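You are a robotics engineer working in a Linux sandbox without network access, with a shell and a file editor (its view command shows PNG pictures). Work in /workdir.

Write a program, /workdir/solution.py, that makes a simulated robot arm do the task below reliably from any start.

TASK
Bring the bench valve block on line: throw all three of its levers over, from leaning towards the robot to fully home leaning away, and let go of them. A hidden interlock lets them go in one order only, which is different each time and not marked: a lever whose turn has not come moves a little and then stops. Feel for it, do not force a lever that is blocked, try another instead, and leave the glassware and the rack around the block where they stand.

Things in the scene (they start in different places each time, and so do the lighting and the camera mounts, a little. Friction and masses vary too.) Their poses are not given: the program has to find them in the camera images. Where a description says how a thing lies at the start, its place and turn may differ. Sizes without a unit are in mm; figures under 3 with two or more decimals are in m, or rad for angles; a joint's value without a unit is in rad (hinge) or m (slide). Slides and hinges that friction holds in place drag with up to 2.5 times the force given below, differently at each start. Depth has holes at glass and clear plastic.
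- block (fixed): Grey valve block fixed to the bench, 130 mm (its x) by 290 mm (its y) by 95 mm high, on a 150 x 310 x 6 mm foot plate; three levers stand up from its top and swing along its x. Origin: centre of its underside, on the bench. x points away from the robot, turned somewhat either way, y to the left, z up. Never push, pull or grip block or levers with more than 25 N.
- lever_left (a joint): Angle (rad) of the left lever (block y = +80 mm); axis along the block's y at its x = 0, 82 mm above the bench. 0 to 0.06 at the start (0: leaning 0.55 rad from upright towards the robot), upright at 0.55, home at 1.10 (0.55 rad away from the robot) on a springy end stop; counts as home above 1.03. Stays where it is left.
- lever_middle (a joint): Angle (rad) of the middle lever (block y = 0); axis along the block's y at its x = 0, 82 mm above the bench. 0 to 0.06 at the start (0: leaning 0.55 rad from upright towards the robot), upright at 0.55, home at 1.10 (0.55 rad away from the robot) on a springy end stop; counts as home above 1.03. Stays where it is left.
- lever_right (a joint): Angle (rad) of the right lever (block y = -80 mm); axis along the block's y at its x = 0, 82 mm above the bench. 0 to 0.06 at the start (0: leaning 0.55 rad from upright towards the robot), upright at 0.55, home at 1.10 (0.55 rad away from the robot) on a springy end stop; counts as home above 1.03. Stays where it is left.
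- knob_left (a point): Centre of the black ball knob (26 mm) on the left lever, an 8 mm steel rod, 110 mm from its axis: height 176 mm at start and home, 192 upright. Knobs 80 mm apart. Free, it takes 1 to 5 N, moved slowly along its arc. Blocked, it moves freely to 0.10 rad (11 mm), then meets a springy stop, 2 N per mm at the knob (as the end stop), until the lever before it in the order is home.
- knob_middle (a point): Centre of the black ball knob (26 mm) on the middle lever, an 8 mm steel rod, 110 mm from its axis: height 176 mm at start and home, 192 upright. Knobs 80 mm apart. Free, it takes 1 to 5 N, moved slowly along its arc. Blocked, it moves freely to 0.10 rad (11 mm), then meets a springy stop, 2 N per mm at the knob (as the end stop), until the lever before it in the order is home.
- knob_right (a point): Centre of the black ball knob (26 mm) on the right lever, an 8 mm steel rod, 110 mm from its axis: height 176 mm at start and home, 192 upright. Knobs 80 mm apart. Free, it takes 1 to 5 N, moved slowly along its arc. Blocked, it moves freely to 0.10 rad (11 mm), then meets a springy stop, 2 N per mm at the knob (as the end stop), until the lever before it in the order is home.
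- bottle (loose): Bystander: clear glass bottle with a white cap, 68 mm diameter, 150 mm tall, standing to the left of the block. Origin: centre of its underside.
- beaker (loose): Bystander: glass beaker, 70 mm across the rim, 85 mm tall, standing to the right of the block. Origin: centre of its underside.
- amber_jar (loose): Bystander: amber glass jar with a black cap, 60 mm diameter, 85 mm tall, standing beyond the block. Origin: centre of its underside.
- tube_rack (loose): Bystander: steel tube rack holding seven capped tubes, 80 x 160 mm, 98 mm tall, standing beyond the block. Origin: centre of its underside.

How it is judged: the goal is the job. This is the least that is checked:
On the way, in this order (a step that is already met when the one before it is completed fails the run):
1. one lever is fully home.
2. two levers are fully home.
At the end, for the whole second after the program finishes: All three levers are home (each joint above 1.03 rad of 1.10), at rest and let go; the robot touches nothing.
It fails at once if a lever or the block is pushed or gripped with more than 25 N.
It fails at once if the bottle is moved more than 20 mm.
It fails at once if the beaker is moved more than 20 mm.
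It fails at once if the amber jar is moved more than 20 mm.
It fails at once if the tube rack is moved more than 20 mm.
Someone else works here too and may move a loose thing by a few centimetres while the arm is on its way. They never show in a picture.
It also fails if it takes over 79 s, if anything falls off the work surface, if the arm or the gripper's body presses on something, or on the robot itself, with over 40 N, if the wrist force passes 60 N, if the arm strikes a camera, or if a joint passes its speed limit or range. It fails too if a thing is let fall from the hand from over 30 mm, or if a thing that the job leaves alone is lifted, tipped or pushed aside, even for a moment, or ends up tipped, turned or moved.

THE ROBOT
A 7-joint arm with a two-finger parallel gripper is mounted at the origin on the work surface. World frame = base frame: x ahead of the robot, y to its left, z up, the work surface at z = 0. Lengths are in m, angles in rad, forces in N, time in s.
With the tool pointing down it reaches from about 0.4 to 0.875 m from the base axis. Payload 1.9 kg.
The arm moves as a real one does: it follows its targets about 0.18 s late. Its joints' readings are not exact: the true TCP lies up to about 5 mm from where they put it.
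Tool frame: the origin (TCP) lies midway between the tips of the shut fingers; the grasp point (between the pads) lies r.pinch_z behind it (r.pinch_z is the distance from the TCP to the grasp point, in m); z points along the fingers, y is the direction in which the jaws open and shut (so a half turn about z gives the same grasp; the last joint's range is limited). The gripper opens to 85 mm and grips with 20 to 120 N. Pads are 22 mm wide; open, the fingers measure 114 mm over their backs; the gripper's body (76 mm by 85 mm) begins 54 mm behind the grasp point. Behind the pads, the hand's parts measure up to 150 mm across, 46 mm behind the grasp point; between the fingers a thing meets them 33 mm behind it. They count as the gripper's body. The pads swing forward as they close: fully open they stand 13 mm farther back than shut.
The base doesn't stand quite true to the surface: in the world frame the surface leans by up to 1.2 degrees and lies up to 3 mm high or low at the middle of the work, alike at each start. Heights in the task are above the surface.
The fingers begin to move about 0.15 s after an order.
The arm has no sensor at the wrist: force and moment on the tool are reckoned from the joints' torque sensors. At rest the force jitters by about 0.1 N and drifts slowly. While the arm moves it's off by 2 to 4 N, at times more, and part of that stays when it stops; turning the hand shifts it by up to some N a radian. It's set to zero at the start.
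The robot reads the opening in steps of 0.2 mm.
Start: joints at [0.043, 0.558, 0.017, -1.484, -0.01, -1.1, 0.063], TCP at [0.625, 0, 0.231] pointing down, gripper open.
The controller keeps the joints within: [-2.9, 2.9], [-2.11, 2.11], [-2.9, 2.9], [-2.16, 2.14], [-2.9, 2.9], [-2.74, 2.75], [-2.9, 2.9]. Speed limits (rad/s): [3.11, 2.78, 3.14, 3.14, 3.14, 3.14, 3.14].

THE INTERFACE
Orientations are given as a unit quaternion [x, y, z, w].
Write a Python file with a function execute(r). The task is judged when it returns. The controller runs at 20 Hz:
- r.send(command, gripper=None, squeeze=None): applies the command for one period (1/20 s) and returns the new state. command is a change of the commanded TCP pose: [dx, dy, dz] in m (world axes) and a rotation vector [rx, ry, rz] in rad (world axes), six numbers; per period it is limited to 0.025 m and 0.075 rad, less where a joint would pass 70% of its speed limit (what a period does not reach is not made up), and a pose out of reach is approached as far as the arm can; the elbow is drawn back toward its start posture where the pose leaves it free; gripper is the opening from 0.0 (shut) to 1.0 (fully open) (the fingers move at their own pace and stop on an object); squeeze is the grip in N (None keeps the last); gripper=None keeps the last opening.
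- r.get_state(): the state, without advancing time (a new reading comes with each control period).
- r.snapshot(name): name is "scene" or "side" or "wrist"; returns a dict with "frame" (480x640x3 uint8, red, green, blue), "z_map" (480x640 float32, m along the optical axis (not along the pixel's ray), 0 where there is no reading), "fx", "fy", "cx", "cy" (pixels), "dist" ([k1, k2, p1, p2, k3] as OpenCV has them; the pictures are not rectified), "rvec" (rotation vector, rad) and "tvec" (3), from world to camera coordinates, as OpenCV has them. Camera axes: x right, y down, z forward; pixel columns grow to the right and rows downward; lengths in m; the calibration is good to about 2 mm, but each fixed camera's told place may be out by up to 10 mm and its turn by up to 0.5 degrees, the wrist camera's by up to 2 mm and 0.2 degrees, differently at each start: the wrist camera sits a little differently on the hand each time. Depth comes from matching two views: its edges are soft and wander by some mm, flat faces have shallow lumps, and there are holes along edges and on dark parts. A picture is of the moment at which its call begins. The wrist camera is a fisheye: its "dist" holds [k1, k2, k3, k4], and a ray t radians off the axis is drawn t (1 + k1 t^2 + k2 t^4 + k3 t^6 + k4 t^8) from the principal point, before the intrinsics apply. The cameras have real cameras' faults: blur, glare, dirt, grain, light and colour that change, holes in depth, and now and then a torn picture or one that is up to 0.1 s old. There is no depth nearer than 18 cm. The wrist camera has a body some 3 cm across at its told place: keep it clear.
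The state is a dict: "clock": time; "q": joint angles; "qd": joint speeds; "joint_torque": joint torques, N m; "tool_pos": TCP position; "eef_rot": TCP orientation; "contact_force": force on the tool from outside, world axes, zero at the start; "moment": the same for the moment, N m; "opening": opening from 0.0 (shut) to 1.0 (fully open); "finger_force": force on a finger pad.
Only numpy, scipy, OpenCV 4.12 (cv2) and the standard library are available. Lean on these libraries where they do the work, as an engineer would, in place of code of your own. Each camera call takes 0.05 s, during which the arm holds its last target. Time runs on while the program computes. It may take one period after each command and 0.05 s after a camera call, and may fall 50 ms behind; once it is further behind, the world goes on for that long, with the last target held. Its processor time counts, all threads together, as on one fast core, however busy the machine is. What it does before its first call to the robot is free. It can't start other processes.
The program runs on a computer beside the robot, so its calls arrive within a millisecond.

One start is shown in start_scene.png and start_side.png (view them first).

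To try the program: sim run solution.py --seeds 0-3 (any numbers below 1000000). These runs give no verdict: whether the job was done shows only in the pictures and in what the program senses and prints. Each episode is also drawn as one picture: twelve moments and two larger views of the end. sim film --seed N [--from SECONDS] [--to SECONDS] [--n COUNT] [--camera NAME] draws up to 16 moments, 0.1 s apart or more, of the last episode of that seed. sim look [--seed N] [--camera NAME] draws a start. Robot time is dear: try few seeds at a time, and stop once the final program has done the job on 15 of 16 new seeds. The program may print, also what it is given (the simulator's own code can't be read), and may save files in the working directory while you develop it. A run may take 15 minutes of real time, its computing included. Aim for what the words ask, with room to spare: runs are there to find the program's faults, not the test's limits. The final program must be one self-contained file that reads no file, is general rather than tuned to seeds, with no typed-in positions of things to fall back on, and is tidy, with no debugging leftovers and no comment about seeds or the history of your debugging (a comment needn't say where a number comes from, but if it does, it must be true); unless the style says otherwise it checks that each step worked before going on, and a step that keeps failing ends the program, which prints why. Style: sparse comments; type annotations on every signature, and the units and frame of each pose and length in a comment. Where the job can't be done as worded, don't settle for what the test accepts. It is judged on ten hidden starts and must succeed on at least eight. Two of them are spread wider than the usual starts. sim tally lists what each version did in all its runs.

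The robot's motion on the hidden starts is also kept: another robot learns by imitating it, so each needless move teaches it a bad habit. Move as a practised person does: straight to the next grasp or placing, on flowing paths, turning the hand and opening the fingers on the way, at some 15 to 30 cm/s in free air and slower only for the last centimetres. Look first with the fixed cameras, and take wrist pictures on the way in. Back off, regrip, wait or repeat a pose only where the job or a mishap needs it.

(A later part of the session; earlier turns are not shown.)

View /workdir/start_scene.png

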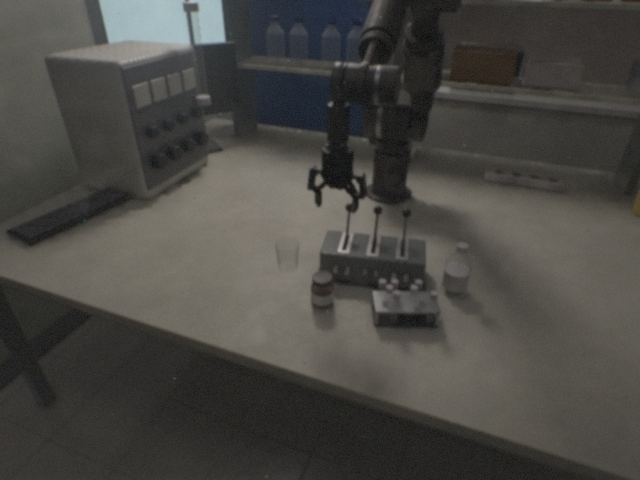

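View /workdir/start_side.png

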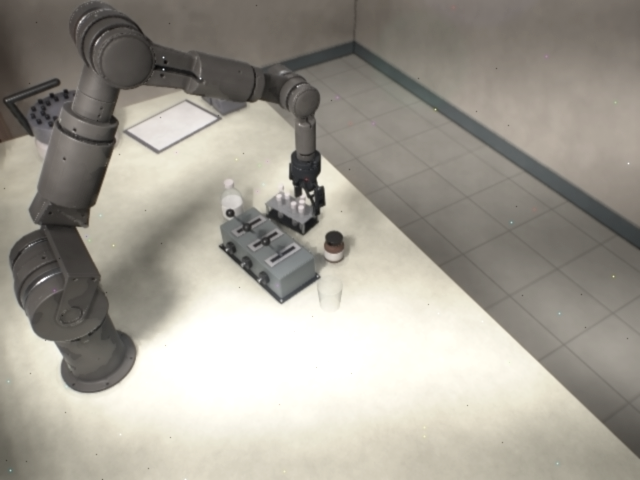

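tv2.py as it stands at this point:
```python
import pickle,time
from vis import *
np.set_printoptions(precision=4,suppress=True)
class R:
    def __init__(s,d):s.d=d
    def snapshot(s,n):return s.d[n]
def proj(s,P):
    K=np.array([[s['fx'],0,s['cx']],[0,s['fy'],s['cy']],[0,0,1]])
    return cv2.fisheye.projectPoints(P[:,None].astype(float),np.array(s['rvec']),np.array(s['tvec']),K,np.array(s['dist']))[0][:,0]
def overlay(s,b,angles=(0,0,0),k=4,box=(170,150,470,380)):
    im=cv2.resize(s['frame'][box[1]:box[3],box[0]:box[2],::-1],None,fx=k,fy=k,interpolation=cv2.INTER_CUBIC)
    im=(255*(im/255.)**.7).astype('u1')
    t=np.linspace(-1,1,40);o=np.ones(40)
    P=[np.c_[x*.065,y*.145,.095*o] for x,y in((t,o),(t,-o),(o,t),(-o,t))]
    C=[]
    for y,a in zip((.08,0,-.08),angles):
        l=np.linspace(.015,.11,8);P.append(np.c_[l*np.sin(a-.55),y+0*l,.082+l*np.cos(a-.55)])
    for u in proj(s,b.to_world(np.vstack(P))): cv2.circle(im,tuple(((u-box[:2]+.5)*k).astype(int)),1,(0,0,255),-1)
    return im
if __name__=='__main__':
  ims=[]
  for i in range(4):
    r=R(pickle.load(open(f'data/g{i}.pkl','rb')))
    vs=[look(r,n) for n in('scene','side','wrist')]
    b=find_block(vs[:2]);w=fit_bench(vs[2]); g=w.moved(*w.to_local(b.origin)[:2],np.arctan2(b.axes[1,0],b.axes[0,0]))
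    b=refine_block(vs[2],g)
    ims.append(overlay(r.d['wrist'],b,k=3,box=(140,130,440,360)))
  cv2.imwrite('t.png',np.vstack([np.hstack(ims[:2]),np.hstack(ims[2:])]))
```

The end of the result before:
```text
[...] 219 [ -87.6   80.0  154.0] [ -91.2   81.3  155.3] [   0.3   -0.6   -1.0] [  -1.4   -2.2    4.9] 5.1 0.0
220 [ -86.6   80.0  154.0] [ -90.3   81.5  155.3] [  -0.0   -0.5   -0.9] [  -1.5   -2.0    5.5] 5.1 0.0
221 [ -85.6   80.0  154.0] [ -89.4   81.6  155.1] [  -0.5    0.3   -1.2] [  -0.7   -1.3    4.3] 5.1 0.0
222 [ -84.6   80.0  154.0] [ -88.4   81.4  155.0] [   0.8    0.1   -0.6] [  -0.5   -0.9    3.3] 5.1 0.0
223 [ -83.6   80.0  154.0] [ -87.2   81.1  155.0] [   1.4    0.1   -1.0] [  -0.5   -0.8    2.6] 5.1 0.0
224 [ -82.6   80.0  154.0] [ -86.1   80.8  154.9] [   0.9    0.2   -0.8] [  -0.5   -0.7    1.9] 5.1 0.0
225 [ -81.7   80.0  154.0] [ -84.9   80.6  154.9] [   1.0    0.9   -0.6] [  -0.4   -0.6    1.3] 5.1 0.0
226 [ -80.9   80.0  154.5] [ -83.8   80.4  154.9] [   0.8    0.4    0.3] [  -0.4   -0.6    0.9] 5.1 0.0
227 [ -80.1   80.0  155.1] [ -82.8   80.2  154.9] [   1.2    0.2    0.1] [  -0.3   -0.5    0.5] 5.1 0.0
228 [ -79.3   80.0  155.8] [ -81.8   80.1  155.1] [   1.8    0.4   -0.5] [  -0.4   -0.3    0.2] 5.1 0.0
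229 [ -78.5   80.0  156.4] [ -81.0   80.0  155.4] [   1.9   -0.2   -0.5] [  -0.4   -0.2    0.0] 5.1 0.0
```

```bash
cd /workdir; cat > lg2.py <<'E'
import pickle,sys,numpy as np,cv2
from tv2 import *
np.set_printoptions(precision=1,suppress=True,linewidth=220)
ims=[]
for n in sys.argv[1:]:
    d=pickle.load(open(f'data/r{n}.pkl','rb'))
    o,A=[n[2] for n in d['notes'] if n[1]=='block'][0]
    L=[s for c,s in d['log']]
    for (i,k,v),(j,_,_) in zip(d['notes'][1:],d['notes'][2:]):
        if k!='leave':print(k,v,np.array([2*s['finger_force'] for s in L[i:j]]))
    for s in sorted(L,key=lambda s:s['q'][3])[:200:40]: print(np.hypot(*s['tool_pos'][:2]).round(3),s['tool_pos'][2].round(3),[round(x,2) for x in s['q'].tolist()])
    ims.append(overlay(d['shots'][-1][2],Frame(o,A),(1.1,1.1,1.1),k=2,box=(100,100,540,360)))
    ims.append(overlay(d['shots'][3][2],Frame(o,A),(0,0,0),k=2,box=(100,100,540,360)))
cv2.imwrite('t.png',np.vstack([np.hstack(ims[i:i+2]) for i in range(0,len(ims),2)]))
E
python3 lg2.py 03273594 03272612
```

View /workdir/t.png

```text
probe 0.08 [0.  0.  0.  0.  0.  0.  0.  0.  0.  0.  0.  0.  0.  0.  0.  0.  0.  0.  0.  0.  0.  2.1 2.2 2.2 2.1 2.2 2.3 2.3 2.2 2.4 2.5 2.7 3.2 3.5 4.1 4.9 5.5 5.7 5.9 6.3 6.6 7.  7.6 8.2 8.1]
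probe 0.0 [0.  0.  0.  0.  0.  0.  0.  0.  0.  0.  0.  0.  0.  0.  0.  0.  0.  0.  0.  1.7 1.6 1.7 1.6 1.5 1.4 1.6 1.8 1.9 2.  2.1 2.5 2.8 2.9 2.9 2.7 2.6 2.4 2.2 2.1 1.9 1.8 1.8 1.8 1.6 1.6 1.6 1.5 1.6]
throw 0.0 [1.6 1.5 1.6 1.6 1.7 1.7 1.7 1.8 1.8 1.8 1.9 3.1 3.2 3.3 3.5 3.6 3.3 2.4 2.3 2.1 1.9 1.9 1.8 1.7 1.7 1.7 2.  2.3 2.4 2.4 2.3 2.3 2.2 2.  1.9 2.2 3.  3.9 4.7 5.2 5.9 6.  6.6 7.5 8.4 8.8]
probe 0.08 [0.  0.  0.  0.  0.  0.  0.  0.  0.  0.  0.  0.  0.  0.  0.  0.  0.  0.  0.  0.  0.  0.  0.  0.  0.  0.  0.  0.  0.  0.  0.  0.  0.  0.  0.1 2.3 2.3 2.2 2.2 2.3 2.4 2.3 2.4 2.3 2.3 2.4 2.3 2.3]
throw 0.08 [2.3 2.5 2.4 2.4 2.5 2.5 2.7 2.7 2.6 2.7 3.1 3.1 3.2 3.4 3.5 3.6 3.6 3.6 3.5 3.3 3.1 2.8 2.7 2.6 2.6 2.6 2.9 3.1 3.2 3.2 3.1 3.  2.9 2.8 2.6 2.5 4.4 5.1 6.2 6.8 7.3 7.7 9.3 9.3 9.8]
probe -0.08 [0.  0.  0.  0.  0.  0.  0.  0.  0.  0.  0.  0.  0.  0.  0.  0.  0.  0.  0.  0.  0.  1.8 1.8 1.8 1.7 1.7 1.7 1.7 1.8 1.8 1.9 2.2 2.4 2.6 2.7 2.8 2.8 2.8 2.7 2.6 2.5 2.4 2.4 2.3 2.3 2.2 2.2 2.1]
throw -0.08 [2.2 2.  2.1 2.1 2.1 2.2 2.2 2.2 2.2 2.4 2.4 2.6 2.7 2.8 2.9 3.  2.9 2.8 2.6 2.5 2.4 2.4 2.3 2.2 2.2 2.2 2.6 2.9 3.  3.  2.9 2.8 2.7 2.5 2.4 2.2 2.2 2.1 2.9 4.4 5.5 6.1 6.6 7.7 8.1]
0.433 0.155 [0.07, 0.38, -0.12, -2.07, 0.07, -0.69, 0.3]
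0.464 0.155 [0.21, 0.41, -0.09, -2.0, 0.05, -0.72, 0.48]
0.466 0.168 [-0.01, 0.4, -0.13, -1.97, 0.08, -0.76, 0.24]
0.487 0.166 [0.14, 0.43, -0.11, -1.92, 0.07, -0.78, 0.41]
0.499 0.165 [0.32, 0.45, -0.12, -1.9, 0.07, -0.78, 0.58]
probe 0.0 [0.  0.  0.  0.  0.  0.  0.  0.  0.  0.  0.  0.  0.  0.  0.  0.  0.  0.  0.  1.4 1.3 1.4 1.2 1.2 1.1 1.3 1.4 1.5 1.8 1.7 1.7 1.7 1.7 1.6 1.6 1.6 1.5 1.5 1.4 1.4 1.3 1.3 1.3 1.4 1.4 1.3 1.5 1.4]
throw 0.0 [1.4 1.4 1.5 1.5 1.5 1.6 1.8 1.6 1.9 1.9 2.2 2.2 2.3 2.3 2.4 2.5 2.4 2.3 2.2 2.  1.9 1.8 1.6 1.5 1.4 1.5 1.9 2.2 2.4 2.4 2.4 2.3 2.2 2.2 2.4 3.  3.8 4.3 5.  5.6 6.  7.6 7.2 7.9]
probe 0.08 [0.  0.  0.  0.  0.  0.  0.  0.  0.  0.  0.  0.  0.  0.  0.  0.  0.  0.  0.  0.  2.3 2.6 2.8 2.7 2.7 2.6 2.5 2.6 2.5 2.4 2.4 3.  3.4 3.9 4.7 5.  5.5 5.7 6.3 6.7 7.1 7.9 8.1]
probe -0.08 [0.  0.  0.  0.  0.  0.  0.  0.  0.  0.  0.  0.  0.  0.  0.  0.  0.  0.  0.  1.6 1.3 1.4 1.4 1.5 1.4 1.4 1.7 2.1 2.5 2.8 3.3 3.4 3.5 3.3 3.1 3.  2.8 2.6 2.4 2.3 2.1 2.  1.9 1.9 1.8 1.7 1.7 1.6]
throw -0.08 [1.5 1.5 1.6 1.6 1.6 1.7 1.7 1.8 1.8 1.8 1.9 3.  3.3 3.5 3.6 3.7 3.6 2.5 2.3 2.2 2.  1.9 1.8 1.7 1.7 1.7 2.  2.3 2.4 2.4 2.3 2.2 2.1 2.  1.8 1.7 2.2 3.6 3.9 4.7 5.3 6.1 6.8 7.2 7.8]
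probe 0.08 [0.  0.  0.  0.  0.  0.  0.  0.  0.  0.  0.  0.  0.  0.  0.  0.  0.  0.  0.  0.  0.  0.  0.  0.  0.  0.  0.  0.  0.  0.  0.  0.  0.  2.2 2.2 2.4 2.3 2.4 2.3 2.4 2.3 2.4 2.3 2.4 2.5 2.4 2.4 2.4]
throw 0.08 [ 2.5  2.3  2.4  2.5  2.5  2.5  2.6  2.6  2.7  2.8  3.1  3.1  3.2  3.3  3.4  3.5  3.5  3.4  3.3  3.2  3.   2.8  2.6  2.5  2.4  2.5  2.9  3.1  3.3  3.3  3.3  3.2  3.2  3.1  3.   4.4  5.4  5.9  6.3  7.8  8.   8.6  9.2
  9.8 10.3]
0.436 0.153 [0.22, 0.38, -0.14, -2.06, 0.08, -0.69, 0.03]
0.448 0.151 [0.22, 0.4, -0.09, -2.04, 0.05, -0.7, 0.11]
0.457 0.156 [0.38, 0.41, -0.11, -2.01, 0.06, -0.72, 0.23]
0.467 0.158 [0.22, 0.41, -0.1, -1.99, 0.05, -0.73, 0.1]
0.457 0.214 [0.2, 0.3, -0.07, -1.96, 0.02, -0.85, 0.12]
```

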